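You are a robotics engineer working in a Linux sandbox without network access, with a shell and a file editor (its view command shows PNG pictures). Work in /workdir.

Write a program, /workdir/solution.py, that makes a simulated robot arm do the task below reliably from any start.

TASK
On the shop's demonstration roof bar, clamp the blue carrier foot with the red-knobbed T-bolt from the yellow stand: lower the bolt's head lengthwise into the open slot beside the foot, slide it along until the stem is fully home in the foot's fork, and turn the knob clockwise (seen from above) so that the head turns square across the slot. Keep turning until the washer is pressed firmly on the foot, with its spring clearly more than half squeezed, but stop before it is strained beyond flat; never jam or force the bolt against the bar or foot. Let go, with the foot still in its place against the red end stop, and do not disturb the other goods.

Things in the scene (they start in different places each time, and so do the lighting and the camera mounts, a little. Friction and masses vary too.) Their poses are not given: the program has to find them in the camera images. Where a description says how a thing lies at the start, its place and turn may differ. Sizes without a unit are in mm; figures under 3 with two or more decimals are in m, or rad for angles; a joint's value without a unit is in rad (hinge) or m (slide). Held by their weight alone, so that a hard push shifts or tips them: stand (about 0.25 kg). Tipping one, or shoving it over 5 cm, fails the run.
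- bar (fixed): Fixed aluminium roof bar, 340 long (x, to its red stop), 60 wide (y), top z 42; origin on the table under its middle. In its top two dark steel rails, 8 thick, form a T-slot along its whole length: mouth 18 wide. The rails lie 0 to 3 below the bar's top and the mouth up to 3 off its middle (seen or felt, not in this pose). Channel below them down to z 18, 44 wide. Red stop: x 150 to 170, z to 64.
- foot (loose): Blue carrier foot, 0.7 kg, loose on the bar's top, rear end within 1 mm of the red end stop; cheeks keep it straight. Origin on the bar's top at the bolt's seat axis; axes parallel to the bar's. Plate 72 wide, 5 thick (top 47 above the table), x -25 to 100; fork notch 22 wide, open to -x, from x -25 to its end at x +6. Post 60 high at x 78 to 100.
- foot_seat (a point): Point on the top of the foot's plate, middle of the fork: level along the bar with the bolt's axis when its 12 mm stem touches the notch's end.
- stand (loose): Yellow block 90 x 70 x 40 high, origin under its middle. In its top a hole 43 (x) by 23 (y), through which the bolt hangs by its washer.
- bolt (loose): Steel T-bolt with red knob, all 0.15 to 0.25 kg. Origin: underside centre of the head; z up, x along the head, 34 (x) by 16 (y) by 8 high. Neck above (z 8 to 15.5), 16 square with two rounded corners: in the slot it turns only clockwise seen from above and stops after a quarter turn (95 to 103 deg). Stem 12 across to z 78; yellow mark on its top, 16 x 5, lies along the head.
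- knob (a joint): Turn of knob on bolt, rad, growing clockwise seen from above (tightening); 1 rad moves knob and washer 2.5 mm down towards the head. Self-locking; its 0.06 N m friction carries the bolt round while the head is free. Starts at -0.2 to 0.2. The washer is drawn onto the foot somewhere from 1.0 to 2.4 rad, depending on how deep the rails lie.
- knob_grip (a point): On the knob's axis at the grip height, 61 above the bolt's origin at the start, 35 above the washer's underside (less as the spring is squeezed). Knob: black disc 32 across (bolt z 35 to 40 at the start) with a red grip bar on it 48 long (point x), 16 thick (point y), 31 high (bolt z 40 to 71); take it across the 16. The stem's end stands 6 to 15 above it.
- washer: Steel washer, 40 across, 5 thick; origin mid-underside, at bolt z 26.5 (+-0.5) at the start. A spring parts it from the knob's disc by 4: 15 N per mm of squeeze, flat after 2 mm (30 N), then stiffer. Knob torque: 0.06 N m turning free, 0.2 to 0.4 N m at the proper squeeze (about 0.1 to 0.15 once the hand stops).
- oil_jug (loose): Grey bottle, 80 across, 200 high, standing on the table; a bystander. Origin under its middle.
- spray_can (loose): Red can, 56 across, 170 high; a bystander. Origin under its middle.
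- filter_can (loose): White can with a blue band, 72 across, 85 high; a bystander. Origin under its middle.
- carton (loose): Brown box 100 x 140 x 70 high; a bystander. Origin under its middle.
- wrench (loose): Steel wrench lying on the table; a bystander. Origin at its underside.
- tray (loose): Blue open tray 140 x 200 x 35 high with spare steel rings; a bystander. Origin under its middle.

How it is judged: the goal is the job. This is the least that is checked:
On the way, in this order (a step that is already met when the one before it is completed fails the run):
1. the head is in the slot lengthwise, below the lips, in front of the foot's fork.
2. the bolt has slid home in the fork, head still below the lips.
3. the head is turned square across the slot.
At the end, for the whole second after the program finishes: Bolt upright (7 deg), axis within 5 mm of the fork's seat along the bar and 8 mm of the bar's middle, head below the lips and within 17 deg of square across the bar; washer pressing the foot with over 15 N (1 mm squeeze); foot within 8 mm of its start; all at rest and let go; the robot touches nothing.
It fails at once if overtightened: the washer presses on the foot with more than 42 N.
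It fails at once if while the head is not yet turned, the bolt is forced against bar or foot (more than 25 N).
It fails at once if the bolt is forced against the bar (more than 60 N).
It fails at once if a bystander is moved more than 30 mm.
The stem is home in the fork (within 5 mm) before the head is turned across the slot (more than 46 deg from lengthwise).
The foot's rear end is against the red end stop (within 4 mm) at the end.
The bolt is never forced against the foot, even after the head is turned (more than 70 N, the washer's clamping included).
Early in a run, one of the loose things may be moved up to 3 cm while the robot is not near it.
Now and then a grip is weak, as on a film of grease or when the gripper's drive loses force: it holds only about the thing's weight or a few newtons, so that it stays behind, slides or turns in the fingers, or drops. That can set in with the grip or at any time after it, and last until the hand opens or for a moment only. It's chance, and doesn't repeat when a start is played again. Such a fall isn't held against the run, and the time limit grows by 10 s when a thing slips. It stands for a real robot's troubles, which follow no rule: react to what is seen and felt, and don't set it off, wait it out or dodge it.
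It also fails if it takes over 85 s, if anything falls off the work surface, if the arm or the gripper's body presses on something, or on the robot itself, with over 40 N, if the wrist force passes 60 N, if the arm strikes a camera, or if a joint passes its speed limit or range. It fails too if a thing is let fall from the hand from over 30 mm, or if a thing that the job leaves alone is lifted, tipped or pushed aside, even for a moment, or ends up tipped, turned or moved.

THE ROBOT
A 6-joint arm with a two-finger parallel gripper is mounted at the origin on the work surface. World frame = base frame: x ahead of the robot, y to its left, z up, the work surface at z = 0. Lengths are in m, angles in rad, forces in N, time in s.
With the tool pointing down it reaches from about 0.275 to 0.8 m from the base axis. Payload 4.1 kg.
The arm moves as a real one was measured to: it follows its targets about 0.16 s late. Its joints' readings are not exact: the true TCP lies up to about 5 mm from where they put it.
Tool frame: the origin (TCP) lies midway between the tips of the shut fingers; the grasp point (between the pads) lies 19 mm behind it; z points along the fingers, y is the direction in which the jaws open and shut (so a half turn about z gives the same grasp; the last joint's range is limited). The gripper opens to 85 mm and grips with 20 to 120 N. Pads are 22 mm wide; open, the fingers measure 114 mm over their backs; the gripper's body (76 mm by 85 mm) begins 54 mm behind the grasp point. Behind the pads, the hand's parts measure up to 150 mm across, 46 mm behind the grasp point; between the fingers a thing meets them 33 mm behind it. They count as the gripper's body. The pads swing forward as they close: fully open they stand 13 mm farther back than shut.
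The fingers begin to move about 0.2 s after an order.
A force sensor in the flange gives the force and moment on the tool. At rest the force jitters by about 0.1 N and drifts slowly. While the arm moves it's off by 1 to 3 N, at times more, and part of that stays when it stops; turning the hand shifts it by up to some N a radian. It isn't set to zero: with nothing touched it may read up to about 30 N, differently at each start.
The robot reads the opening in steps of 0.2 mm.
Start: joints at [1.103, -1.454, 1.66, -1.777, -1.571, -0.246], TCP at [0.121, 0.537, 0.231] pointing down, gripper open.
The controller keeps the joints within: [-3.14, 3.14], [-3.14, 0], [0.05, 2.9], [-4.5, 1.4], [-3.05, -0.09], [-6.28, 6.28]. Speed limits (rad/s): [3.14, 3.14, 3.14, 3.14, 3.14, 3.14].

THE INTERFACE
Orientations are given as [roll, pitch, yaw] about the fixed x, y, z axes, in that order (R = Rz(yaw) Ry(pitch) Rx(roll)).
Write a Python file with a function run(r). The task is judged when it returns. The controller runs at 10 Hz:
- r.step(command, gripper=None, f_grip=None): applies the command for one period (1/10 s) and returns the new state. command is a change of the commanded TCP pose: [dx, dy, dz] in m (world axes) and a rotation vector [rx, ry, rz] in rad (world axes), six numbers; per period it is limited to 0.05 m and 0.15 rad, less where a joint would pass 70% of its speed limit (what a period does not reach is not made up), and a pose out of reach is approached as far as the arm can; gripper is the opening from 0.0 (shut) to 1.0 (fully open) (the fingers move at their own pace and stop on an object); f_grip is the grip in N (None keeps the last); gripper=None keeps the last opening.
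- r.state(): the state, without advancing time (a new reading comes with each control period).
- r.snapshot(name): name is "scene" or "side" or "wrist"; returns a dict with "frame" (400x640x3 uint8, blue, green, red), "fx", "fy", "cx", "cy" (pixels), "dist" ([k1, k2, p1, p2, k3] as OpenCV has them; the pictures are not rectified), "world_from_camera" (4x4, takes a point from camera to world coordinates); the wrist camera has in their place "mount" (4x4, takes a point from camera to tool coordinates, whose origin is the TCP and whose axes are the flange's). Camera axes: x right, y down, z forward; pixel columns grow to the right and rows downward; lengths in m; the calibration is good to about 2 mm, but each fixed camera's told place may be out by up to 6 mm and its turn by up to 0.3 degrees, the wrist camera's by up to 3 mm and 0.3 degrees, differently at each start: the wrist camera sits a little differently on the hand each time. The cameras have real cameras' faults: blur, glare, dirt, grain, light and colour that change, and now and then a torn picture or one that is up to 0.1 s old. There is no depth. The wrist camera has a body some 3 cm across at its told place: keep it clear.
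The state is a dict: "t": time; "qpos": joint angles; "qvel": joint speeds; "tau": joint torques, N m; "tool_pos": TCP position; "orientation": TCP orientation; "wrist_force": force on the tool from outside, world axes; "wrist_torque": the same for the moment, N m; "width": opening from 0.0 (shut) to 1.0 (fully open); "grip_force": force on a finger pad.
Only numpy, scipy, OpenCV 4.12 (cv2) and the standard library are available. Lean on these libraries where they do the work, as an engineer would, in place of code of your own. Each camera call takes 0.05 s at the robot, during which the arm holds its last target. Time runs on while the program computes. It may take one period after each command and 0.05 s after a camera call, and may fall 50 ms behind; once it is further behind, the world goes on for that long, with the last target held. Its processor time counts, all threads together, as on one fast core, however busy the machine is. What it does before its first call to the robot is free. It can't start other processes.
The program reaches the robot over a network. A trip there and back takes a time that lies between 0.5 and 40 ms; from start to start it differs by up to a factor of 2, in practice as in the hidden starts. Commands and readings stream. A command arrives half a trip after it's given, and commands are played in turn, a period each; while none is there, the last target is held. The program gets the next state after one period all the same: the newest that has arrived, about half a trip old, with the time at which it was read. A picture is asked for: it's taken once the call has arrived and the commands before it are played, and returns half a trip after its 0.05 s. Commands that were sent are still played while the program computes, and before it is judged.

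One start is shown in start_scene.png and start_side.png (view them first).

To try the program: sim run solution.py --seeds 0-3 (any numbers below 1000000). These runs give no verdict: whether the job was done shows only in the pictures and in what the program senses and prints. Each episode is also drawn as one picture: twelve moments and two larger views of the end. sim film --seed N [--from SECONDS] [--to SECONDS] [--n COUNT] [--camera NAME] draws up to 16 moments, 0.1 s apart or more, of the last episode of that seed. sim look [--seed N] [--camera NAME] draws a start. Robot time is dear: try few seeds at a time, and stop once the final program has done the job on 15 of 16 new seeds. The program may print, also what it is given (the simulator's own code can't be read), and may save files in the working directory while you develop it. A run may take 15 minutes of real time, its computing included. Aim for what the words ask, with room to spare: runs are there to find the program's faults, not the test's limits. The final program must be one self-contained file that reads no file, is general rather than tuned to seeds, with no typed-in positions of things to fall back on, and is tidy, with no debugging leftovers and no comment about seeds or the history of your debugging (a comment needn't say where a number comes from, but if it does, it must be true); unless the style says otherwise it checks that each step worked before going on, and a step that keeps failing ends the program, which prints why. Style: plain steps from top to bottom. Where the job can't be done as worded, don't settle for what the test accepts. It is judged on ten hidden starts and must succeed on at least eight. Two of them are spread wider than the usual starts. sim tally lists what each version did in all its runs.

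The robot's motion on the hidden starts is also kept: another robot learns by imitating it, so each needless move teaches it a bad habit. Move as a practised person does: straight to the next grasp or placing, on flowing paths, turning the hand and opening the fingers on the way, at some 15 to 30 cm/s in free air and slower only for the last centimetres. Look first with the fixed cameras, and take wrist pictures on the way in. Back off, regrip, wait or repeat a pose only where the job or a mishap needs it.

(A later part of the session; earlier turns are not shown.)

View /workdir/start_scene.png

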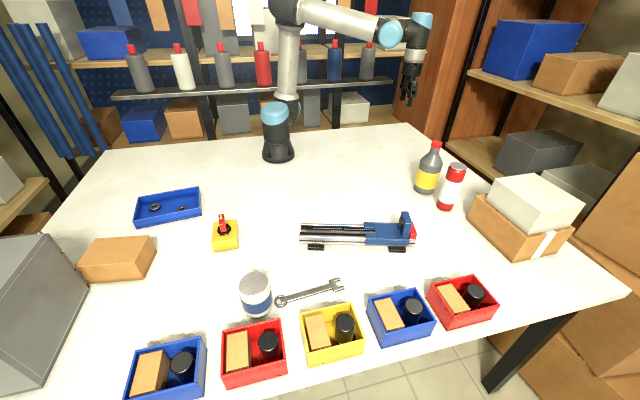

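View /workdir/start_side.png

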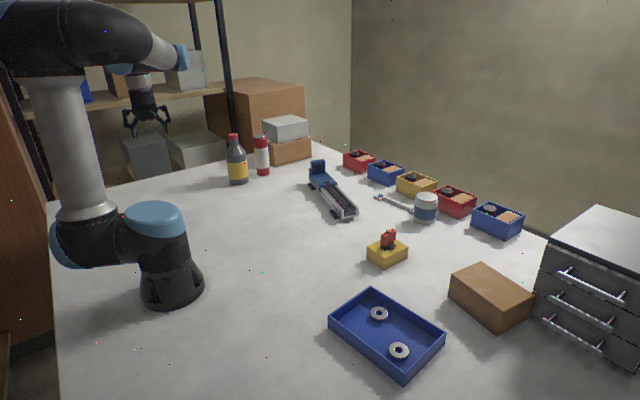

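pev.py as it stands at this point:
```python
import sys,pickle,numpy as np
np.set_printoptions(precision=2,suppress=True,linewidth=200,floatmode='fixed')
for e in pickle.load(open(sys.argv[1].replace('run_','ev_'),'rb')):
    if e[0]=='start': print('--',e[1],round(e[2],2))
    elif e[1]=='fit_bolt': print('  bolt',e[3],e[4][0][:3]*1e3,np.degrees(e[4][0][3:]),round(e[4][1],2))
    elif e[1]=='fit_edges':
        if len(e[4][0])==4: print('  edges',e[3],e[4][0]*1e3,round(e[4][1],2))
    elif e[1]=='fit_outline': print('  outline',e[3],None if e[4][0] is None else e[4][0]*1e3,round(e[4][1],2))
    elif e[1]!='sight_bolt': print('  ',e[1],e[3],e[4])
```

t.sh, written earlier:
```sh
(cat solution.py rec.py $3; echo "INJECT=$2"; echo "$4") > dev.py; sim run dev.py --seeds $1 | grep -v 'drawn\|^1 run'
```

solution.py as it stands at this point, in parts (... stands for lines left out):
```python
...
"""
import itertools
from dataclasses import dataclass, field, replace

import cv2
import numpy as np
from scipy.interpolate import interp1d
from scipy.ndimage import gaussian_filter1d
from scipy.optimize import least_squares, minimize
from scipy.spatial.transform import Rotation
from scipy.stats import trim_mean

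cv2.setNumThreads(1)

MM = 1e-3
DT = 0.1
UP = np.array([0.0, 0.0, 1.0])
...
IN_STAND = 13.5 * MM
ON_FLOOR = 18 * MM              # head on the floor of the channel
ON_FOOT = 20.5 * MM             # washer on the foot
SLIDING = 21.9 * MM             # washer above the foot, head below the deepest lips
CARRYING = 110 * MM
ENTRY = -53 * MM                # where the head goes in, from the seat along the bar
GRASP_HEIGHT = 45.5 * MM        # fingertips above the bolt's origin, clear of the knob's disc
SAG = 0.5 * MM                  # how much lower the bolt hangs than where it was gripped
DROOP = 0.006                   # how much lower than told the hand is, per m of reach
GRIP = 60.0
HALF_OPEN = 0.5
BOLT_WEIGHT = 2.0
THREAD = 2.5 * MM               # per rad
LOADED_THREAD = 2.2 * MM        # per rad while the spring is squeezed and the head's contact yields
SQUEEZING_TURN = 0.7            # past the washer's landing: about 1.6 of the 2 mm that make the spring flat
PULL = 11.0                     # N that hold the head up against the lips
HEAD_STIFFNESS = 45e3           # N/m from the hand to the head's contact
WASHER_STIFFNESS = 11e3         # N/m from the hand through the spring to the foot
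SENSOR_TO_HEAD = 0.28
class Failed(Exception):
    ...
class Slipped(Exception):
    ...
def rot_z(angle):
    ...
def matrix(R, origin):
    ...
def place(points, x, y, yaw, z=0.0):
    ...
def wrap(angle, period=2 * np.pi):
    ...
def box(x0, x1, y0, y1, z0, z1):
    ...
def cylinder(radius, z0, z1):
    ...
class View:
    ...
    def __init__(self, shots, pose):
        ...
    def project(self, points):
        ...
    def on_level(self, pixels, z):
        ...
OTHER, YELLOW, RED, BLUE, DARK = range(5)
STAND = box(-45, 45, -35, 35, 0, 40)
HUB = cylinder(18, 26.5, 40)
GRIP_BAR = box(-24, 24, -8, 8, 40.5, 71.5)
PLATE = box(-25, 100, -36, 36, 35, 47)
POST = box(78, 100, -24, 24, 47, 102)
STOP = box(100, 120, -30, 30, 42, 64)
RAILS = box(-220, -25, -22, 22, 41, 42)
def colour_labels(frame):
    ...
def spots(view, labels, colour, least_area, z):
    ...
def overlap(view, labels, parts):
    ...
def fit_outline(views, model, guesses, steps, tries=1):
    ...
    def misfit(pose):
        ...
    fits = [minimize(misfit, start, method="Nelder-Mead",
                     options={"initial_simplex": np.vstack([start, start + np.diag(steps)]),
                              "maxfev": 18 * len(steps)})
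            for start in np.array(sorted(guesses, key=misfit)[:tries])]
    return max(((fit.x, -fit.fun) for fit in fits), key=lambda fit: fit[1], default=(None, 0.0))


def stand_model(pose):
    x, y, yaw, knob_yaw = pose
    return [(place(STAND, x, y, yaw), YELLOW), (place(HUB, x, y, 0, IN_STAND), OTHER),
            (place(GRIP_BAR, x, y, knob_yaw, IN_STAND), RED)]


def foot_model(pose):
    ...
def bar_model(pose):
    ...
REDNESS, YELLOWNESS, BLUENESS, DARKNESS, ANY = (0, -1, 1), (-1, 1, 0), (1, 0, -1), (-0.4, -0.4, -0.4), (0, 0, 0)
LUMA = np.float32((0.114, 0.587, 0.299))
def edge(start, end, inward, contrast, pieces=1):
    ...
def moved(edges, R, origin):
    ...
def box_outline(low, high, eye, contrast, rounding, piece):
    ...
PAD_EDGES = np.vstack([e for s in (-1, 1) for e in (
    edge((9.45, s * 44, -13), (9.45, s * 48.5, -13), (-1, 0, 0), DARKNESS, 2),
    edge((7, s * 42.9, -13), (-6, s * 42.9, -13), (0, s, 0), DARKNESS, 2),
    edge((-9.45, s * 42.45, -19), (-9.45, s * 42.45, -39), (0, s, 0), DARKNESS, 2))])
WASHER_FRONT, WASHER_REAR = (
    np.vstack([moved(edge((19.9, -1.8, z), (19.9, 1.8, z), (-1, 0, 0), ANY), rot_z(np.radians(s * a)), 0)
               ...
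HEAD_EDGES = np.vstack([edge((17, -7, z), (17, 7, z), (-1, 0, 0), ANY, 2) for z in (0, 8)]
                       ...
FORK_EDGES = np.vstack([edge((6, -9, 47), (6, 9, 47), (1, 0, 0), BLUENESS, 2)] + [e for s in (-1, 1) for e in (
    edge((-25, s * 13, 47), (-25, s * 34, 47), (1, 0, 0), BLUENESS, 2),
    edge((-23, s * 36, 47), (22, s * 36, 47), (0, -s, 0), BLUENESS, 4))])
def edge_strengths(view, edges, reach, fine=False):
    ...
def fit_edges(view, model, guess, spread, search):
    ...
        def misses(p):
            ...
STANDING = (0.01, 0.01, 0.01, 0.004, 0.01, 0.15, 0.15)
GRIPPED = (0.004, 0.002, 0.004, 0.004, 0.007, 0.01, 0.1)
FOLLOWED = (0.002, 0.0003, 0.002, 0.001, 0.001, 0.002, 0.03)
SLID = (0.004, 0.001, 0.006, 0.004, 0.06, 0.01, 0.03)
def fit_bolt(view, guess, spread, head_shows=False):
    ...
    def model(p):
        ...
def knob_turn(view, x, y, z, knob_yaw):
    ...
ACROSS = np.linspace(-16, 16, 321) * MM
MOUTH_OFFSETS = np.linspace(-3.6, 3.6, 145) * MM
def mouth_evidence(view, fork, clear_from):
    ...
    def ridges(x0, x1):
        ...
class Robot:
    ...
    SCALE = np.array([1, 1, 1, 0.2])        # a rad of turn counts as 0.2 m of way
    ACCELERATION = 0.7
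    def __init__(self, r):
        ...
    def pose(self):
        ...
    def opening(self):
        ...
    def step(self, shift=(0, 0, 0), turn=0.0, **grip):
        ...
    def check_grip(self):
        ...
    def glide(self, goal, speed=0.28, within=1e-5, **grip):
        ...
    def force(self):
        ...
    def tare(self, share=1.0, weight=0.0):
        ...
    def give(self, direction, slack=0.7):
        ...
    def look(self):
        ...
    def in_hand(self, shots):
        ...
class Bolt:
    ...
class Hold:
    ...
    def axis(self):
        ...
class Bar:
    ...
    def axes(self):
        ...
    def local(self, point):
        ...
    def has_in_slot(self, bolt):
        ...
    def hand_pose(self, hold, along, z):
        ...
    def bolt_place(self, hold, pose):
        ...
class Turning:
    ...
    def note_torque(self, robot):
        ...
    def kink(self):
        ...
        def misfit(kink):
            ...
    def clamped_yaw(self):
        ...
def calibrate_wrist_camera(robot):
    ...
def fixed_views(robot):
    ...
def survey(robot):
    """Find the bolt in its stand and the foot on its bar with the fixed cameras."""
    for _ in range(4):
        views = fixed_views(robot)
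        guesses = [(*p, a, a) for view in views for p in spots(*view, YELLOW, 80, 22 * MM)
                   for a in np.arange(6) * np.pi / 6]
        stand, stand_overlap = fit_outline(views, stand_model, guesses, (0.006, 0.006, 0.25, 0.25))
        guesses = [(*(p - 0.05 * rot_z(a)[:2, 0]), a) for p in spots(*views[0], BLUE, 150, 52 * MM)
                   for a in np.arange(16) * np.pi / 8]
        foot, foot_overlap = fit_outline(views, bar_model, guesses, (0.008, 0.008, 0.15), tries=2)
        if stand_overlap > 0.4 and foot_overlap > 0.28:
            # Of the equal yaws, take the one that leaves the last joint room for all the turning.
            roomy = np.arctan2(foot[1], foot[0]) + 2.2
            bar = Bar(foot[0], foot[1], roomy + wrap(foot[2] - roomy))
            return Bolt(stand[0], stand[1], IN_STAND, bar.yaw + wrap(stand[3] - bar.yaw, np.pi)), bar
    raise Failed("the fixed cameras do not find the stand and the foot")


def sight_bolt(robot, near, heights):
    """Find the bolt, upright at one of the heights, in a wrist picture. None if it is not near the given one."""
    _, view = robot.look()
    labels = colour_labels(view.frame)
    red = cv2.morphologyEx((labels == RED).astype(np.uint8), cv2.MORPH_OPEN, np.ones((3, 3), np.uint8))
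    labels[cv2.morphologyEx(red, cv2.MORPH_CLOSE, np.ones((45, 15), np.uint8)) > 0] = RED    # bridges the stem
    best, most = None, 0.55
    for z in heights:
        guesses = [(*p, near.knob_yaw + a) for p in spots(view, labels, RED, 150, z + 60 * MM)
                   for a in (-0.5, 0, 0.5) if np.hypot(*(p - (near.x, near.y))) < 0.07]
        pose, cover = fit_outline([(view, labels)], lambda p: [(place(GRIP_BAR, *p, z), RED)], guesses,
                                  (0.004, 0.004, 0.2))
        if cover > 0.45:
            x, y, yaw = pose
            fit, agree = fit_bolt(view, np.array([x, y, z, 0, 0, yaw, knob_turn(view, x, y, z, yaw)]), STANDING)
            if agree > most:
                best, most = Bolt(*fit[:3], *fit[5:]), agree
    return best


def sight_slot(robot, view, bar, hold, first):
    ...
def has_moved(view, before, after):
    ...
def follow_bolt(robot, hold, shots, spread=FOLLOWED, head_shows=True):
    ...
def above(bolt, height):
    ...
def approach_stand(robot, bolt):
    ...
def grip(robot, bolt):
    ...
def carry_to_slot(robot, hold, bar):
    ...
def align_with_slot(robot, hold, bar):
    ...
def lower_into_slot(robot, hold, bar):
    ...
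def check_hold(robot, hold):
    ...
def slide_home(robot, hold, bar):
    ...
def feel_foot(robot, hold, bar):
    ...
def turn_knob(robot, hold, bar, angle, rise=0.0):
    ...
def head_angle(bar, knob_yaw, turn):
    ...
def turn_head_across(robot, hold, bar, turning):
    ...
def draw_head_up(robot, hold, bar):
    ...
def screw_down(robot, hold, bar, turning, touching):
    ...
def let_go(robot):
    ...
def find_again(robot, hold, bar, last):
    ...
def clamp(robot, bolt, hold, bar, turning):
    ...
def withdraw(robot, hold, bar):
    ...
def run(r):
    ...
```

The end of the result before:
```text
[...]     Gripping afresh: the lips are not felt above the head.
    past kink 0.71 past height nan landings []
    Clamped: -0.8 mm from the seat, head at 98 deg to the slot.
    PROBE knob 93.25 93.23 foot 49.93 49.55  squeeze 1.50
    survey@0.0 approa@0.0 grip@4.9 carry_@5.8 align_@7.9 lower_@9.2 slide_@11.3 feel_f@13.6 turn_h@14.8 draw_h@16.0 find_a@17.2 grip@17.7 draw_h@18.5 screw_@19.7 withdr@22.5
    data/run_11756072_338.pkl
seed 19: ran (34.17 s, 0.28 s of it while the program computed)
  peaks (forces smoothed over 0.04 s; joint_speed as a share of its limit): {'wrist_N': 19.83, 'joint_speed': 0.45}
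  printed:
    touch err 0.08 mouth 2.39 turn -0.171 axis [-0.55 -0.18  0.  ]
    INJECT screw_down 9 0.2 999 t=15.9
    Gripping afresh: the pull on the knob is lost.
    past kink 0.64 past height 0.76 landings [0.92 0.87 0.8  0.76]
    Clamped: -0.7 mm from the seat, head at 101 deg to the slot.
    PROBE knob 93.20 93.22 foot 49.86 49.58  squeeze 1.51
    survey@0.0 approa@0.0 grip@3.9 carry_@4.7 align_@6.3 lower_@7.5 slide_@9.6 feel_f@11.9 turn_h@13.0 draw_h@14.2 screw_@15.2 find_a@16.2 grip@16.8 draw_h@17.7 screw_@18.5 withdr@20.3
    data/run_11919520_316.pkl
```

```bash
cd /workdir && bash t.sh 16 "[('carry_to_slot',1,0.21,999),('turn_head_across',5,0.186,999)]" probe.py; bash t.sh 20 "[('slide_home',8,0.2,999),('screw_down',18,0.2,999)]" probe.py; bash t.sh 21 "[('align_with_slot',8,0.2,999)]"
```

```text
seed 16: ran (36.14 s, 0.25 s of it while the program computed)
  peaks (forces smoothed over 0.04 s; joint_speed as a share of its limit): {'wrist_N': 13.18, 'joint_speed': 0.44}
  printed:
    INJECT carry_to_slot 1 0.21 999 t=5.6
    Gripping afresh: the fingers stand 18 mm apart.
    touch err 0.00 mouth -3.30 turn 0.176 axis [-0.23 -0.02  0.  ]
    INJECT turn_head_across 5 0.186 999 t=17.4
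    past kink 0.76 past height 0.40 landings [0.71 0.7  0.65 0.61 0.57 0.53 0.49 0.42 0.41 0.41]
    Clamped: -0.8 mm from the seat, head at 94 deg to the slot.
    PROBE knob 93.14 93.31 foot 50.13 49.76  squeeze 1.71
    survey@0.0 approa@0.0 grip@4.7 carry_@5.6 find_a@6.0 grip@6.7 carry_@8.0 align_@10.3 lower_@11.5 slide_@13.5 feel_f@16.0 turn_h@17.0 draw_h@18.2 screw_@19.2 withdr@22.4
    data/run_11875039_336.pkl
seed 20: ran (37.73 s, 0.38 s of it while the program computed)
  peaks (forces smoothed over 0.04 s; joint_speed as a share of its limit): {'wrist_N': 17.28, 'joint_speed': 0.44}
  printed:
    INJECT slide_home 8 0.2 999 t=11.3
    Gripping afresh: the end of the fork is not felt.
    touch err 0.08 mouth -1.43 turn -0.147 axis [1.62 0.49 0.  ]
    INJECT screw_down 18 0.2 999 t=20.9
    Gripping afresh: the pull on the knob is lost.
    past kink 0.61 past height 0.78 landings [1.   0.87 0.81 0.79 0.77 0.79 0.78]
    Clamped: -1.0 mm from the seat, head at 100 deg to the slot.
    PROBE knob 92.74 92.79 foot 49.49 49.22  squeeze 1.59
    survey@0.0 approa@0.0 grip@4.6 carry_@5.4 align_@7.3 lower_@8.5 slide_@10.5 find_a@13.4 grip@13.9 slide_@14.9 feel_f@15.9 turn_h@17.0 draw_h@18.2 screw_@19.2 find_a@21.2 grip@21.7 draw_h@22.6 screw_@23.2 withdr@24.6
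    data/run_11753613_349.pkl
seed 21: ran (2.39 s, 0.62 s of it while the program computed)
  peaks (forces smoothed over 0.04 s; joint_speed as a share of its limit): {'wrist_N': 0.02, 'joint_speed': 0.0}
  printed:
    Stopped: the fixed cameras do not find the stand and the foot.
    survey@0.0
    data/run_11643166_0.pkl
```

```bash
cd /workdir && python3 pev.py data/run_11643166_0.pkl; cat > sv.py <<'E'
import sys
exec(open('dbg2.py').read())
log,pics=load(sys.argv[1])
P=[p for p in pics if p['name']!='wrist'][:2]
pal=np.array([[200,200,200],[0,255,255],[0,0,255],[255,0,0],[0,0,0]],'u1')
cv2.imwrite('m.png',np.vstack([np.hstack([p['frame'] for p in P]),np.hstack([pal[colour_labels(p['frame'])] for p in P])]))
E
python3 sv.py data/run_11643166_0.pkl
```

View /workdir/m.png

```text
  edges 0 [-0.03 -0.78 -0.47  1.89] 1.0
-- survey 0.0
  outline 2 [ 315.99  501.40 2458.98 2610.23] 0.28
  outline 2 [ 374.71 -562.33 2558.41] 0.32
  outline 4 [ 310.55  504.15 2533.33 2643.10] 0.28
  outline 4 [ 582.85  195.37 1408.86] 0.52
  outline 6 [ 314.32  502.34 2453.96 2737.83] 0.27
  outline 6 [ 585.12  194.43 1401.44] 0.53
  outline 8 [ 318.97  499.70 2436.75 2870.14] 0.25
  outline 8 [ 378.30 -556.75 2556.22] 0.32
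```

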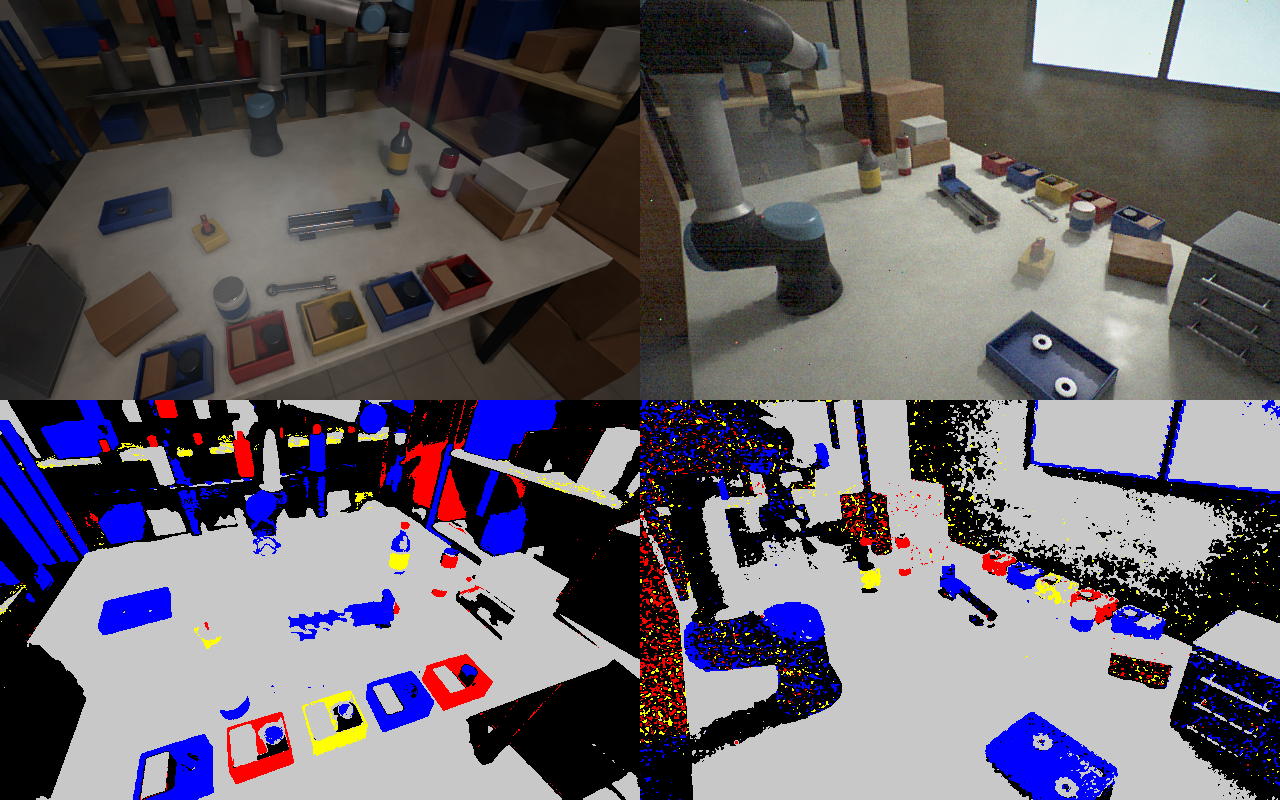

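```bash
cd /workdir && cp solution.py old/solution_v13.py && cat cap.py && cat > mkset.py <<'E'
import glob,pickle,numpy as np
S={}
for f in glob.glob('data/cap_*')+glob.glob('data/run_*')+glob.glob('old/run_*'):
    d=pickle.load(open(f,'rb'))
    if 'cap_' in f: print(type(d), d.keys() if isinstance(d,dict) else len(d)); break
E
python3 mkset.py; cat > /tmp/c.py <<'E'
E
grep -n "colour_labels\|spots(\|overlap(\|fit_outline\|labels" solution.py
```

```text
import pickle,time,numpy as np
def run(r):
    d={'state':r.state()}
    for n in ('scene','side','wrist'):
        d[n]=r.snapshot(n)
    d['scene2']=r.snapshot('scene');d['side2']=r.snapshot('side')
    import os
    k=len([f for f in os.listdir('data') if f.startswith('cap')])
    nm='data/cap_%d.pkl'%int(abs(d['scene']['world_from_camera'][0,3])*1e7)
    pickle.dump(d,open(nm,'wb'))
    np.set_printoptions(precision=4,suppress=True)
    print(nm)
<class 'dict'> dict_keys(['state', 'scene', 'side', 'wrist', 'scene2', 'side2'])
125:def colour_labels(frame):
133:    labels = np.zeros(h.shape, np.uint8)
134:    labels[v < 0.5 * white.min()] = DARK
135:    labels[(h >= 21) & (h <= 40) & (s > 70) & (v > 25)] = YELLOW
136:    labels[((h <= 8) | (h >= 168)) & (s > 70) & (v > 0.08 * white.min())] = RED
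137:    labels[(h >= 98) & (h <= 125) & (s > 50) & (v > 0.12 * white.min())] = BLUE
138:    return labels
141:def spots(view, labels, colour, least_area, z):
143:    _, _, stats, centres = cv2.connectedComponentsWithStats((labels == colour).astype(np.uint8))
148:def overlap(view, labels, parts):
152:    high = np.minimum(pixels.max(0).astype(int) + 6, labels.shape[::-1])
155:    seen = labels[low[1]:high[1], low[0]:high[0]]
168:def fit_outline(views, model, guesses, steps, tries=1):
172:        return -np.mean([overlap(view, labels, parts) for view, labels in views])
527:    return [(View([shot], shot["world_from_camera"]), colour_labels(shot["frame"])) for shot in shots]
534:        guesses = [(*p, a, a) for view in views for p in spots(*view, YELLOW, 80, 22 * MM)
536:        stand, stand_overlap = fit_outline(views, stand_model, guesses, (0.006, 0.006, 0.25, 0.25))
537:        guesses = [(*(p - 0.05 * rot_z(a)[:2, 0]), a) for p in spots(*views[0], BLUE, 150, 52 * MM)
539:        foot, foot_overlap = fit_outline(views, bar_model, guesses, (0.008, 0.008, 0.15), tries=2)
551:    labels = colour_labels(view.frame)
552:    red = cv2.morphologyEx((labels == RED).astype(np.uint8), cv2.MORPH_OPEN, np.ones((3, 3), np.uint8))
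553:    labels[cv2.morphologyEx(red, cv2.MORPH_CLOSE, np.ones((45, 15), np.uint8)) > 0] = RED    # bridges the stem
556:        guesses = [(*p, near.knob_yaw + a) for p in spots(view, labels, RED, 150, z + 60 * MM)
558:        pose, cover = fit_outline([(view, labels)], lambda p: [(place(GRIP_BAR, *p, z), RED)], guesses,
572:        guess, _ = fit_outline([(view, colour_labels(view.frame))], foot_model, [guess], (0.008, 0.008, 0.08))
```

```bash
cd /workdir && python3 - <<'E'
s=open('solution.py').read()
def rep(a,b):
    global s
    assert s.count(a)==1,(s.count(a),a); s=s.replace(a,b)
a=s.index("def colour_labels"); b=s.index("def stand_model")
s=s[:a]+'''def colour_maps(frame):
    """How much of each colour every pixel has, after balancing the colours on the pale table."""
    image = cv2.GaussianBlur(frame.astype(np.float32), (0, 0), 1)
    some = image[::6, ::6].reshape(-1, 3)
    grey = some.mean(1)
    pale = some[(grey >= np.percentile(grey, 60)) & (some.max(1) < 250)]
    white = np.median(pale, axis=0) + 1 if len(pale) > 50 else np.full(3, 250)
    b, g, r = cv2.split(cv2.transform(image, np.diag(1 / white)))
    scale = np.maximum(b, r) + 0.15
    tints = {YELLOW: g - b - 0.6 * np.abs(r - g), RED: r - g - 1.5 * np.maximum(g - b, 0), BLUE: b - r}
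    return {DARK: (0.5 - 0.5 * g).clip(0)} | {colour: (tint / scale).clip(-0.05, 0.4) for colour, tint in tints.items()}


def spots(views, colour, size, centre, reach, count):
    """The places around a centre, at its level, where the views show the clearest patches of a colour and size."""
    axis = np.arange(-reach, reach, size / 5)
    grid = np.stack(np.broadcast_arrays(axis[:, None], axis, 0), -1) + centre
    plan = sum(cv2.remap(maps[colour], view.project(grid).reshape(len(axis), -1, 2).astype(np.float32), None,
                         cv2.INTER_LINEAR) for view, maps in views)
    patches = gaussian_filter(plan, 1.7) - gaussian_filter(plan, 4)
    peaks = (patches == maximum_filter(patches, 5)) & (np.hypot(grid[..., 0], grid[..., 1]) < 0.85)
    return grid[peaks][np.argsort(-patches[peaks])[:count], :2]


def likeness(view, maps, parts):
    """The correlation of convex parts, painted in order in their colours, with the picture there and nearby."""
    pixels = view.project(np.vstack([points for points, _ in parts])).clip(-2000, 2000)
    low = np.maximum(pixels.min(0).astype(int) - 5, 0)
    high = np.minimum(pixels.max(0).astype(int) + 6, view.frame.shape[1::-1])
    if np.any(high - low < 3):
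        return 0.0
    drawn = np.zeros((high - low)[::-1], np.uint8)
    corners = np.round((pixels - low) * 16).astype(np.int32)
    for part, (_, colour) in zip(np.split(corners, np.cumsum([len(points) for points, _ in parts])), parts):
        cv2.fillConvexPoly(drawn, cv2.convexHull(part), colour, shift=4)
    scores = []
    for colour in {colour for _, colour in parts} - {OTHER}:
        inside = cv2.compare(drawn, colour, cv2.CMP_EQ)
        near = cv2.dilate(inside, np.ones((11, 11), np.uint8))
        seen = maps[colour][low[1]:high[1], low[0]:high[0]]
        mean, deviation = (float(x[0, 0]) for x in cv2.meanStdDev(seen, mask=near))
        area = cv2.countNonZero(inside)
        odds = area / (cv2.countNonZero(near) - area + 1)
        scores.append(((cv2.mean(seen, inside)[0] - mean) * np.sqrt(odds) / np.hypot(deviation, 0.03), area ** 0.3))
    score, weight = np.array(scores).T
    return score @ weight / (weight.sum() + 1e-9)


def fit_outline(views, model, guesses, steps, tries=1):
    """Refine the most promising guessed poses of a model on all views. Returns the best and its likeness."""
    def misfit(pose):
        parts = model(pose)
        return -np.mean([likeness(view, maps, parts) for view, maps in views])

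    fits = [minimize(misfit, start, method="Nelder-Mead",
                     options={"initial_simplex": np.vstack([start, start + np.diag(steps)]),
                              "maxfev": 18 * len(steps)})
            for start in np.array(sorted(guesses, key=misfit)[:tries])]
    return max(((fit.x, -fit.fun) for fit in fits), key=lambda fit: fit[1], default=(None, 0.0))


'''+s[b:]
rep("from scipy.ndimage import gaussian_filter1d","from scipy.ndimage import gaussian_filter, gaussian_filter1d, maximum_filter")
rep('colour_labels(shot["frame"])','colour_maps(shot["frame"])')
rep("colour_labels(view.frame))], foot_model","colour_maps(view.frame))], foot_model")
a=s.index("        guesses = [(*p, a, a) for view"); b=s.index("            # Of the equal yaws")
s=s[:a]+'''        guesses = [(*p, a, a) for p in spots(views, YELLOW, 0.06, (0.7, 0, 25 * MM), 0.6, 4)
                   for a in np.arange(6) * np.pi / 6]
        stand, stand_likeness = fit_outline(views, stand_model, guesses, (0.006, 0.006, 0.25, 0.25), tries=2)
        guesses = [(*(p - 0.05 * rot_z(a)[:2, 0]), a) for p in spots(views, BLUE, 0.07, (0.7, 0, 55 * MM), 0.6, 5)
                   for a in np.arange(16) * np.pi / 8]
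        foot, foot_likeness = fit_outline(views, bar_model, guesses, (0.008, 0.008, 0.15), tries=2)
        if stand_likeness > 0.4 and foot_likeness > 0.4:
'''+s[b:]
a=s.index("    labels = colour_labels(view.frame)\n"); b=s.index("            x, y, yaw = pose")
s=s[:a]+'''    views = [(view, colour_maps(view.frame))]
    best, most = None, 0.55
    for z in heights:
        guesses = [(*p, near.knob_yaw + a) for p in spots(views, RED, 0.035, (near.x, near.y, z + 60 * MM), 0.07, 2)
                   for a in (-0.5, 0, 0.5)]
        pose, alike = fit_outline(views, lambda p: [(place(GRIP_BAR, *p, z), RED)], guesses, (0.004, 0.004, 0.2))
        if alike > 0.4:
'''+s[b:]
open('solution.py','w').write(s)
E
cat > mkset.py <<'E'
import glob,pickle,numpy as np
S={}
for f in glob.glob('data/cap_*'):
    d=pickle.load(open(f,'rb')); S[f[9:-4]]=[d['scene'],d['side']]
for f in glob.glob('data/run_*')+glob.glob('old/run_*'):
    log,pics=pickle.load(open(f,'rb')); P=[p for p in pics if p['name']!='wrist'][:2]
    if len(P)==2: S[f.split('_')[1]]=P
pickle.dump(S,open('set.pkl','wb')); print(len(S))
E
python3 mkset.py; cat > evs.py <<'E'
import sys,pickle,time
exec(open('solution.py').read())
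np.set_printoptions(precision=3,suppress=True,linewidth=200,floatmode='fixed')
S=pickle.load(open('set.pkl','rb')); rng=np.random.default_rng(int(sys.argv[2]) if len(sys.argv)>2 else 0)
_fo=fit_outline; OUT=[]
def fit_outline(*a,**k):
    o=_fo(*a,**k); OUT.append(o); return o
class R:
    def __init__(s,P): s.r=s;s.P=dict(zip(('scene','side'),P))
    def snapshot(s,n): return s.P[n]
def sv(P):
    OUT.clear(); t=time.process_time()
    try: survey(R(P)); ok=1
    except Failed: ok=0
    return ok,OUT[0],OUT[1],time.process_time()-t
def degrade(p,pts):
    f=p['frame'].astype('f4'); v=View([p],p['world_from_camera']); Y,X=np.mgrid[:400,:640]
    white=np.percentile(f.reshape(-1,3),75,axis=0)
    for u in v.project(pts):
        u=u+rng.normal(0,20,2); a=rng.uniform(.2,.7)*np.exp(-((X-u[0])**2+(Y-u[1])**2)/2/rng.uniform(25,70)**2)[...,None]
        f=f*(1-a)+a*white*rng.uniform(.5,1.3)*rng.uniform(.9,1.1,3)
    f=f*rng.uniform(.85,1.15,3)*rng.uniform(.5,1.3)+rng.normal(0,rng.uniform(0,6),f.shape)
    return dict(p,frame=f.clip(0,255).astype('u1'))
ims=[]
for k,P in S.items():
    ok,st,ft,t=sv(P); line='%s %d %s %.2f %s %.2f t%.2f'%(k,ok,st[0],st[1],ft[0],ft[1],t)
    for i in range(int(sys.argv[1])):
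        o2,s2,f2,_=sv([degrade(p,np.array([[*st[0][:2],.03],[*ft[0][:2],.05]])) for p in P])
        line+=' | %d %3.0f %.2f %3.0f %.2f'%(o2,np.hypot(*(s2[0]-st[0])[:2])*1e3,s2[1],np.hypot(*(f2[0]-ft[0])[:2])*1e3,f2[1])
    print(line)
    v=View([P[0]],P[0]['world_from_camera']); im=(255*(v.frame/v.frame.max())**.7).astype('u1')
    for pts,c in stand_model(st[0])+bar_model(ft[0]): cv2.polylines(im,[cv2.convexHull(v.project(pts).astype('i4'))],True,(0,255,0))
    ims.append(im[100:330,100:500])
while len(ims)%5: ims.append(ims[0]*0)
cv2.imwrite('m.png',np.vstack([np.hstack(ims[i:i+5]) for i in range(0,len(ims),5)]))
E
python3 evs.py 3
```

View /workdir/m.png

```text
22
11825082 1 [ 0.610 -0.197  0.514  0.591] 0.80 [0.541 0.160 1.330] 0.74 t1.64 | 1   0 0.78   1 0.70 | 1   0 0.76   1 0.72 | 1   1 0.78   1 0.70
11648624 1 [ 0.575 -0.286  0.437  0.251] 0.80 [0.499 0.165 1.481] 0.59 t0.93 | 1   2 0.74   1 0.51 | 0   1 0.76  80 0.27 | 0   0 0.68  81 0.27
11695315 0 [ 0.580 -0.161  2.223  0.741] 0.76 [ 0.696 -0.200  4.694] 0.32 t4.88 | 1   4 0.68 271 0.73 | 1   2 0.72 272 0.76 | 1   3 0.69 272 0.72
11574489 0 [ 0.493 -0.156  0.280  0.378] 0.80 [0.594 0.331 4.365] 0.32 t4.74 | 1   4 0.77  75 0.66 | 0   1 0.73 499 0.19 | 1   2 0.76  75 0.63
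11793034 1 [ 0.553 -0.158  2.924  2.921] 0.82 [0.631 0.123 1.281] 0.43 t1.28 | 1   1 0.68  26 0.59 | 1   1 0.79  27 0.62 | 1   0 0.80   8 0.41
11659933 1 [ 0.626 -0.221  2.487  2.117] 0.77 [0.576 0.102 1.282] 0.73 t1.32 | 1   2 0.75   1 0.71 | 1   2 0.74   1 0.69 | 1   1 0.66   1 0.66
11965065 0 [ 0.540 -0.142  3.036  3.024] 0.81 [0.571 0.258 4.647] 0.27 t3.34 | 0   0 0.74   4 0.28 | 1   1 0.80  79 0.62 | 0   1 0.72  22 0.24
11579364 1 [ 0.476 -0.128  3.266  3.373] 0.80 [0.681 0.063 1.406] 0.72 t1.27 | 1   2 0.77   1 0.68 | 1   2 0.75   1 0.66 | 1   2 0.75   1 0.57
11631999 1 [ 0.523 -0.252  1.187  2.776] 0.78 [0.598 0.071 1.248] 0.69 t1.27 | 1   1 0.78   1 0.65 | 1   1 0.82  32 0.46 | 1   1 0.77   0 0.62
11663568 1 [ 0.600 -0.254  3.327  0.518] 0.77 [0.648 0.155 1.357] 0.76 t0.96 | 0   6 0.79  77 0.33 | 1   4 0.76   3 0.69 | 0   4 0.77  76 0.32
11707454 1 [ 0.524 -0.250  0.231  0.207] 0.83 [0.568 0.258 1.596] 0.76 t1.30 | 1   1 0.80   1 0.72 | 1   1 0.82   0 0.74 | 1   1 0.79   1 0.73
11817320 1 [ 0.542 -0.263  2.639  3.115] 0.76 [0.486 0.168 1.500] 0.71 t0.67 | 1   1 0.78   1 0.67 | 1   1 0.83   1 0.63 | 1   1 0.65   1 0.69
11756072 1 [ 0.458 -0.284  2.269  2.667] 0.85 [0.603 0.202 1.338] 0.70 t1.30 | 1   1 0.83   1 0.67 | 1   1 0.70  13 0.53 | 1   1 0.76   0 0.67
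11753613 1 [ 0.586 -0.282  3.114  3.338] 0.85 [0.555 0.041 1.422] 0.72 t0.64 | 1   2 0.73   0 0.70 | 1   1 0.80   1 0.67 | 1   1 0.79   1 0.65
11919520 1 [ 0.559 -0.137  0.588  0.666] 0.80 [0.605 0.182 1.527] 0.71 t1.30 | 1   2 0.77   1 0.62 | 1   1 0.76   1 0.66 | 1   2 0.73   1 0.65
11643166 1 [ 0.506 -0.258  0.405  0.275] 0.69 [0.587 0.193 1.401] 0.66 t1.30 | 1   2 0.65  28 0.45 | 1   2 0.66   1 0.62 | 1   9 0.40   1 0.60
11875039 1 [ 0.593 -0.307  3.319  3.251] 0.83 [0.642 0.206 1.482] 0.74 t1.18 | 1   2 0.70   1 0.73 | 1   1 0.78   1 0.73 | 1   1 0.81   1 0.71
11873668 1 [ 0.665 -0.189  2.148  0.731] 0.77 [0.510 0.082 1.300] 0.74 t1.14 | 1   0 0.75   1 0.71 | 1   1 0.67   1 0.69 | 1   0 0.68   0 0.69
11697061 0 [ 0.367 -0.338  3.081  3.091] 0.81 [0.669 0.165 4.281] 0.26 t3.97 | 0   2 0.72 331 0.25 | 0   1 0.78   2 0.26 | 0   1 0.76   4 0.27
11761306 0 [ 0.601 -0.336  3.005  3.152] 0.76 [0.719 0.093 4.409] 0.21 t5.25 | 0   1 0.74   2 0.21 | 0   1 0.68   0 0.22 | 0   1 0.69 253 0.20
11819741 1 [ 0.464 -0.300  1.341  2.803] 0.80 [0.648 0.160 1.782] 0.73 t1.67 | 1   1 0.77   3 0.69 | 1   1 0.81   1 0.68 | 1   1 0.82   0 0.72
11651603 1 [ 0.517 -0.176  2.008  3.548] 0.74 [0.603 0.239 1.296] 0.63 t1.29 | 1   3 0.70   1 0.59 | 1   3 0.79   1 0.61 | 1   2 0.80   1 0.58
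```

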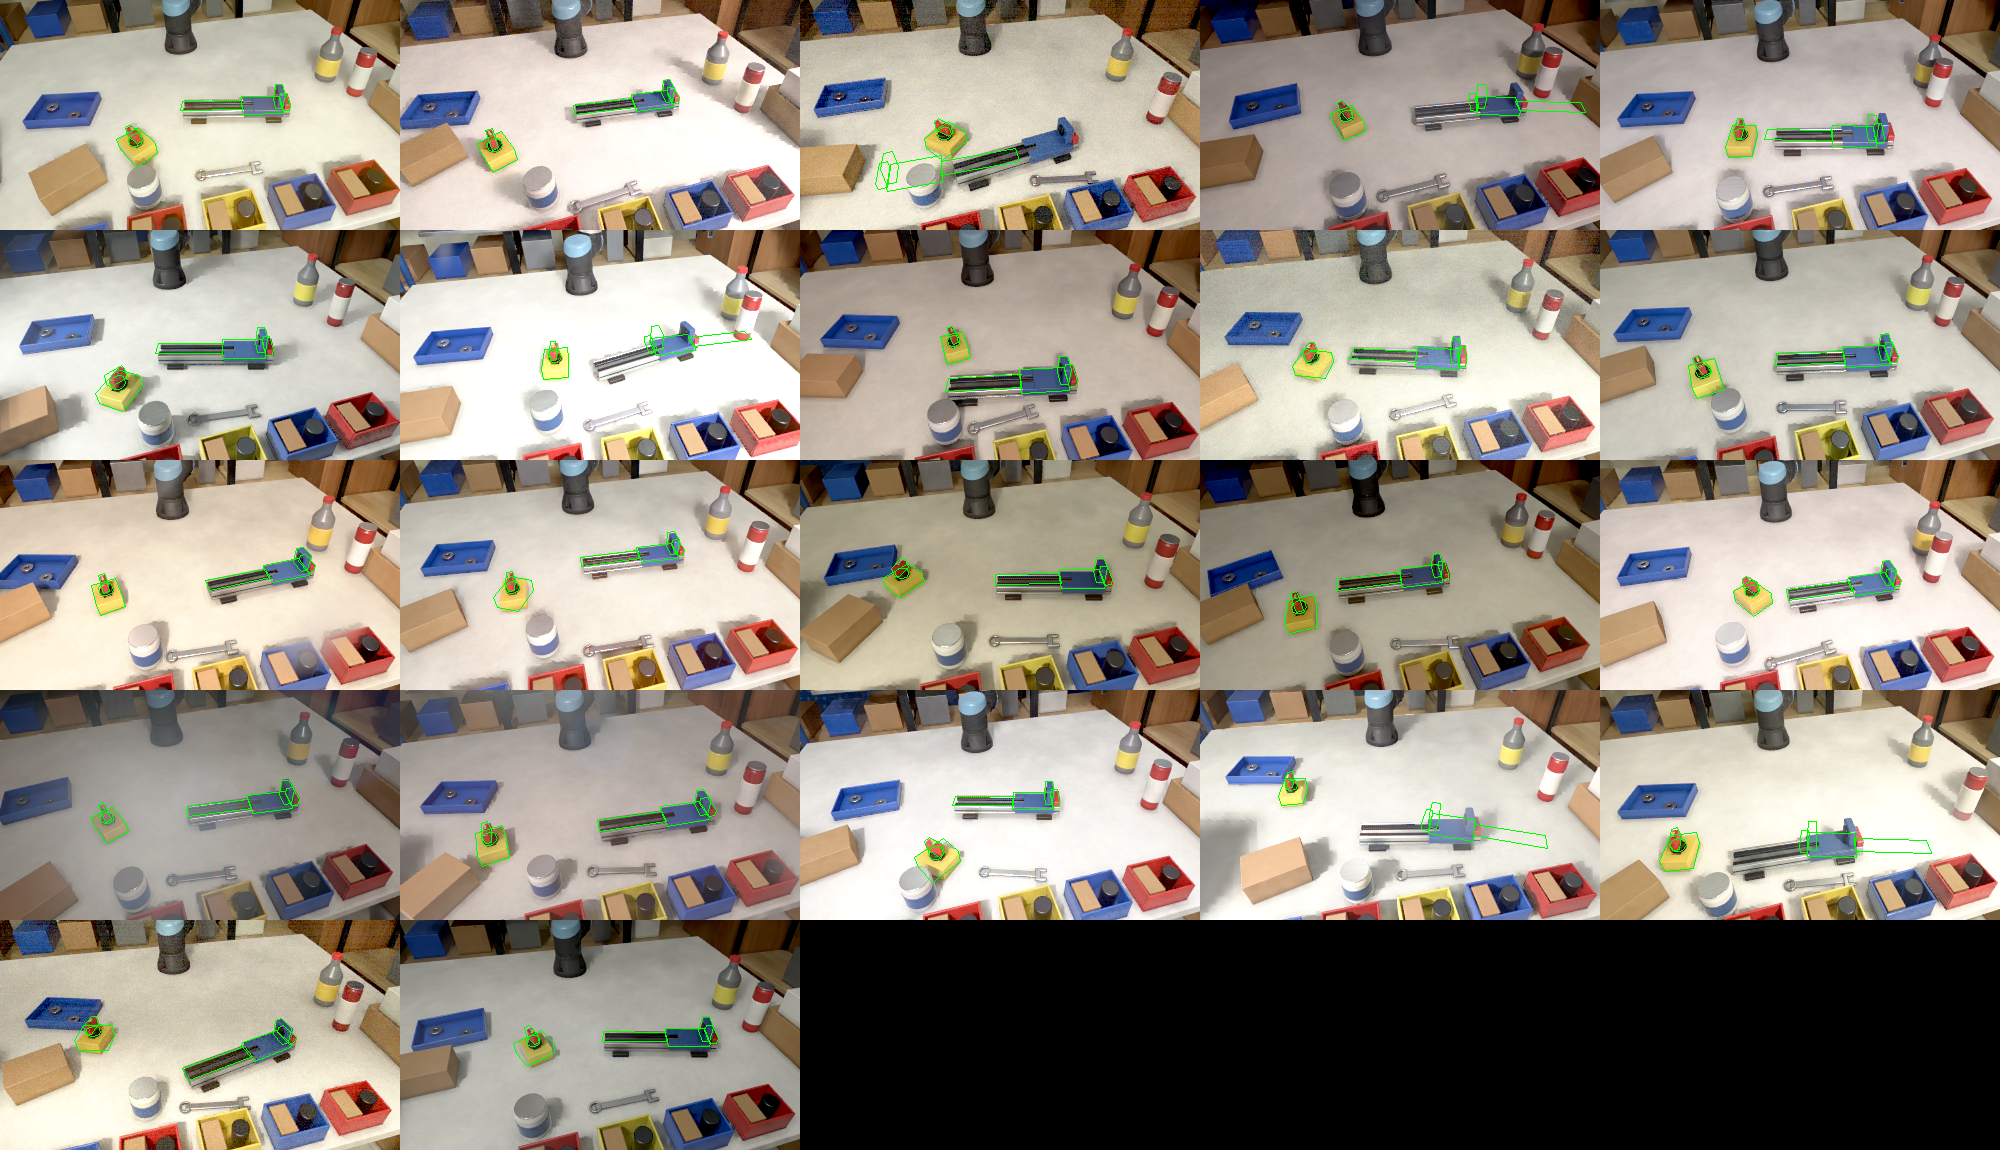

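```bash
cd /workdir && cat > evs2.py <<'E'
src=open('evs.py').read(); exec(src[:src.index('ims=[]')])
for k,P in S.items():
    views=fixed_views(R(P))
    sp=spots(views,BLUE,0.07,(0.7,0,55*MM),0.6,5)
    g=[(*(p-d*rot_z(a)[:2,0]),a) for p in sp[:3] for a in np.arange(0.8,2.2,.15) for d in(.04,.06,.08)]
    f,l=_fo(views,bar_model,g,(0.008,0.008,0.15),tries=2)
    loc=(sp-f[:2])@rot_z(f[2])[:2,:2]; i=np.argmin(np.hypot(*(loc-(0.06,0)).T)); print(k,f,'%.2f'%l,i,loc[i]*1e3)
E
python3 evs2.py 0
```

```text
11825082 [0.540 0.161 1.325] 0.74 0 [38.006  1.446]
11648624 [0.500 0.165 1.485] 0.59 1 [33.915 -3.497]
11695315 [0.686 0.071 1.688] 0.78 0 [29.983  8.233]
11574489 [0.570 0.260 1.396] 0.70 0 [22.932 -2.119]
11793034 [0.635 0.151 1.309] 0.66 0 [20.839 -6.040]
11659933 [0.576 0.103 1.278] 0.73 0 [41.648 -1.853]
11965065 [0.570 0.182 1.750] 0.66 0 [17.309  4.740]
11579364 [0.681 0.063 1.406] 0.72 0 [37.396 -0.619]
11631999 [0.598 0.071 1.253] 0.70 0 [28.928  3.555]
11663568 [0.649 0.155 1.367] 0.77 0 [44.784 -1.975]
11707454 [0.567 0.258 1.609] 0.76 0 [52.089  3.242]
11817320 [0.486 0.167 1.485] 0.71 0 [31.039 -3.771]
11756072 [0.603 0.202 1.341] 0.70 0 [40.523 -6.105]
11753613 [0.556 0.041 1.423] 0.72 0 [31.801 -1.756]
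11919520 [0.605 0.182 1.532] 0.71 0 [30.041  1.903]
11643166 [0.585 0.194 1.407] 0.66 0 [32.486  0.612]
11875039 [0.642 0.206 1.480] 0.74 0 [48.256  0.278]
11873668 [0.510 0.082 1.300] 0.74 0 [33.381 -0.967]
11697061 [0.644 0.087 1.408] 0.62 1 [26.891  2.031]
11761306 [0.696 0.016 1.505] 0.56 0 [28.620 -4.223]
11819741 [0.648 0.160 1.785] 0.73 0 [40.392  7.529]
11651603 [0.603 0.239 1.291] 0.63 2 [ 19.084 -10.348]
```

```bash
cd /workdir && sed -i 's/(\*(p - 0.05 \* rot_z(a)\[:2, 0\]), a) for p in spots(views, BLUE, 0.07, (0.7, 0, 55 \* MM), 0.6, 5)/(*(p - 0.033 * rot_z(a)[:2, 0]), a) for p in spots(views, BLUE, 0.07, (0.7, 0, 55 * MM), 0.6, 5)/; s/bar_model, guesses, (0.008, 0.008, 0.15), tries=2/bar_model, guesses, (0.012, 0.012, 0.15), tries=2/' solution.py && cat > evs2.py <<'E'
src=open('evs.py').read(); exec(src[:src.index('ims=[]')])
import cProfile,pstats
P=list(S.values())[0]
cProfile.run('for i in range(3): sv(P)','prof'); pstats.Stats('prof').sort_stats('tottime').print_stats(14)
E
python3 evs2.py 0 | tail -24; nproc; uptime
```

```text
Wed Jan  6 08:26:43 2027    prof

         350136 function calls in 4.099 seconds

   Ordered by: internal time
   List reduced from 214 to 14 due to restriction <14>

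   ncalls  tottime  percall  cumtime  percall filename:lineno(function)
     2148    0.640    0.000    0.640    0.000 {projectPoints}
     5400    0.640    0.000    0.640    0.000 {compare}
     2136    0.588    0.000    3.476    0.002 <string>:149(likeness)
     5400    0.277    0.000    0.277    0.000 {dilate}
    10800    0.225    0.000    0.225    0.000 {countNonZero}
     5400    0.170    0.000    0.170    0.000 {meanStdDev}
    10482    0.111    0.000    0.111    0.000 {method 'reduce' of 'numpy.ufunc' objects}
     5400    0.083    0.000    0.083    0.000 {mean}
     2148    0.076    0.000    0.749    0.000 <string>:99(project)
     3768    0.064    0.000    0.117    0.000 <string>:71(place)
     6468    0.049    0.000    0.049    0.000 {built-in method numpy.zeros}


4
 08:26:44 up  1:08,  0 users,  load average: 0.76, 0.87, 0.94
```

```bash
cd /workdir && sed -i 's/inside = cv2.compare(drawn, colour, cv2.CMP_EQ)/inside = (drawn == colour).view(np.uint8)/' solution.py && python3 evs.py 4 1
```

```text
11825082 1 [ 0.610 -0.197  0.514  0.591] 0.80 [0.540 0.160 1.324] 0.74 t1.06 | 1   0 0.78   0 0.71 | 1   0 0.78   1 0.69 | 1   1 0.75   0 0.59 | 1   0 0.76   1 0.69
11648624 1 [ 0.575 -0.286  0.437  0.251] 0.80 [0.500 0.165 1.484] 0.59 t0.67 | 1   1 0.74   1 0.51 | 1   2 0.75   1 0.49 | 1   2 0.75   1 0.49 | 1   0 0.66   0 0.57
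11695315 1 [ 0.580 -0.161  2.223  0.741] 0.76 [0.686 0.071 1.687] 0.78 t0.99 | 1   2 0.71   3 0.71 | 1   1 0.76   0 0.75 | 1   1 0.75   0 0.72 | 1   4 0.72   1 0.63
11574489 1 [ 0.493 -0.156  0.280  0.378] 0.80 [0.570 0.260 1.399] 0.70 t0.62 | 1   3 0.75   1 0.68 | 1   2 0.68   1 0.61 | 1   1 0.75   0 0.69 | 0   1 0.68  18 0.37
11793034 1 [ 0.553 -0.158  2.924  2.921] 0.82 [0.635 0.149 1.299] 0.67 t0.83 | 1   1 0.81   2 0.61 | 1   0 0.80   1 0.63 | 1   1 0.80   0 0.64 | 1   1 0.77   0 0.63
11659933 1 [ 0.626 -0.221  2.487  2.117] 0.77 [0.576 0.104 1.282] 0.73 t0.81 | 1   2 0.81   0 0.71 | 1   2 0.80   1 0.71 | 1   2 0.78   1 0.69 | 1   3 0.72   1 0.72
11965065 1 [ 0.540 -0.142  3.036  3.024] 0.81 [0.570 0.181 1.738] 0.66 t0.60 | 1   1 0.74   1 0.60 | 1   4 0.59   1 0.60 | 1   2 0.65   1 0.64 | 1   0 0.79   0 0.65
11579364 1 [ 0.476 -0.128  3.266  3.373] 0.80 [0.681 0.063 1.406] 0.72 t0.73 | 1   4 0.73   1 0.68 | 0   1 0.74  78 0.22 | 1   4 0.77   0 0.69 | 1   1 0.77   4 0.60
11631999 1 [ 0.523 -0.252  1.187  2.776] 0.78 [0.598 0.071 1.244] 0.70 t0.85 | 1   2 0.81   1 0.67 | 1   2 0.77   1 0.67 | 1   4 0.76   1 0.68 | 1   2 0.78   0 0.68
11663568 0 [ 0.600 -0.254  3.327  0.518] 0.77 [0.676 0.223 4.262] 0.34 t3.23 | 1   5 0.73  73 0.72 | 1   6 0.78  73 0.70 | 1   5 0.80  72 0.73 | 1   4 0.75  73 0.75
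11707454 1 [ 0.524 -0.250  0.231  0.207] 0.83 [0.567 0.257 1.608] 0.76 t0.62 | 1   0 0.80   1 0.64 | 1   1 0.68   1 0.67 | 1   1 0.74   1 0.71 | 1   1 0.81   1 0.74
11817320 1 [ 0.542 -0.263  2.639  3.115] 0.76 [0.487 0.168 1.489] 0.71 t0.79 | 1   2 0.82   0 0.58 | 1   1 0.75   2 0.69 | 1   1 0.80   0 0.69 | 1   3 0.79   0 0.69
11756072 1 [ 0.458 -0.284  2.269  2.667] 0.85 [0.603 0.202 1.338] 0.70 t0.80 | 1   0 0.80   2 0.62 | 1   0 0.81   0 0.67 | 1   1 0.77   1 0.66 | 1   2 0.75   1 0.67
11753613 1 [ 0.586 -0.282  3.114  3.338] 0.85 [0.555 0.041 1.422] 0.72 t0.72 | 0 373 0.24   1 0.68 | 1   1 0.76   0 0.65 | 1   1 0.71   0 0.69 | 1   0 0.76   1 0.69
11919520 1 [ 0.559 -0.137  0.588  0.666] 0.80 [0.605 0.182 1.530] 0.71 t0.67 | 1   2 0.64   0 0.65 | 1   1 0.78   1 0.60 | 1   2 0.78   0 0.66 | 1   4 0.76   1 0.67
11643166 1 [ 0.506 -0.258  0.405  0.275] 0.69 [0.586 0.193 1.396] 0.66 t0.82 | 1   1 0.63   1 0.64 | 0 408 0.24   1 0.62 | 0 289 0.18   1 0.62 | 1   5 0.64   1 0.63
11875039 1 [ 0.593 -0.307  3.319  3.251] 0.83 [0.642 0.206 1.480] 0.74 t0.80 | 1   0 0.80   2 0.67 | 1   1 0.77   0 0.74 | 1   0 0.81   1 0.72 | 1   2 0.80   0 0.71
11873668 1 [ 0.665 -0.189  2.148  0.731] 0.77 [0.511 0.083 1.296] 0.73 t0.74 | 1   2 0.71   1 0.69 | 1   1 0.72   2 0.72 | 1   1 0.74   1 0.70 | 1   2 0.75   1 0.64
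11697061 1 [ 0.367 -0.338  3.081  3.091] 0.81 [0.644 0.088 1.412] 0.62 t0.62 | 0   1 0.79 273 0.26 | 1   3 0.77   0 0.59 | 1   3 0.74   0 0.59 | 0   1 0.77 272 0.24
11761306 1 [ 0.601 -0.336  3.005  3.152] 0.76 [0.696 0.015 1.506] 0.56 t1.09 | 0   1 0.73  41 0.28 | 1   3 0.71   1 0.51 | 0   1 0.74 705 0.20 | 0   2 0.75  43 0.29
11819741 1 [ 0.464 -0.300  1.341  2.803] 0.80 [0.648 0.160 1.785] 0.73 t1.04 | 1   1 0.76   2 0.64 | 1   2 0.73   1 0.71 | 1   1 0.76   1 0.70 | 1   2 0.83   2 0.68
11651603 1 [ 0.517 -0.176  2.008  3.548] 0.74 [0.603 0.238 1.288] 0.63 t1.00 | 1   6 0.79   2 0.51 | 1   4 0.70   2 0.58 | 1   6 0.76   3 0.53 | 1   3 0.71   2 0.58
```

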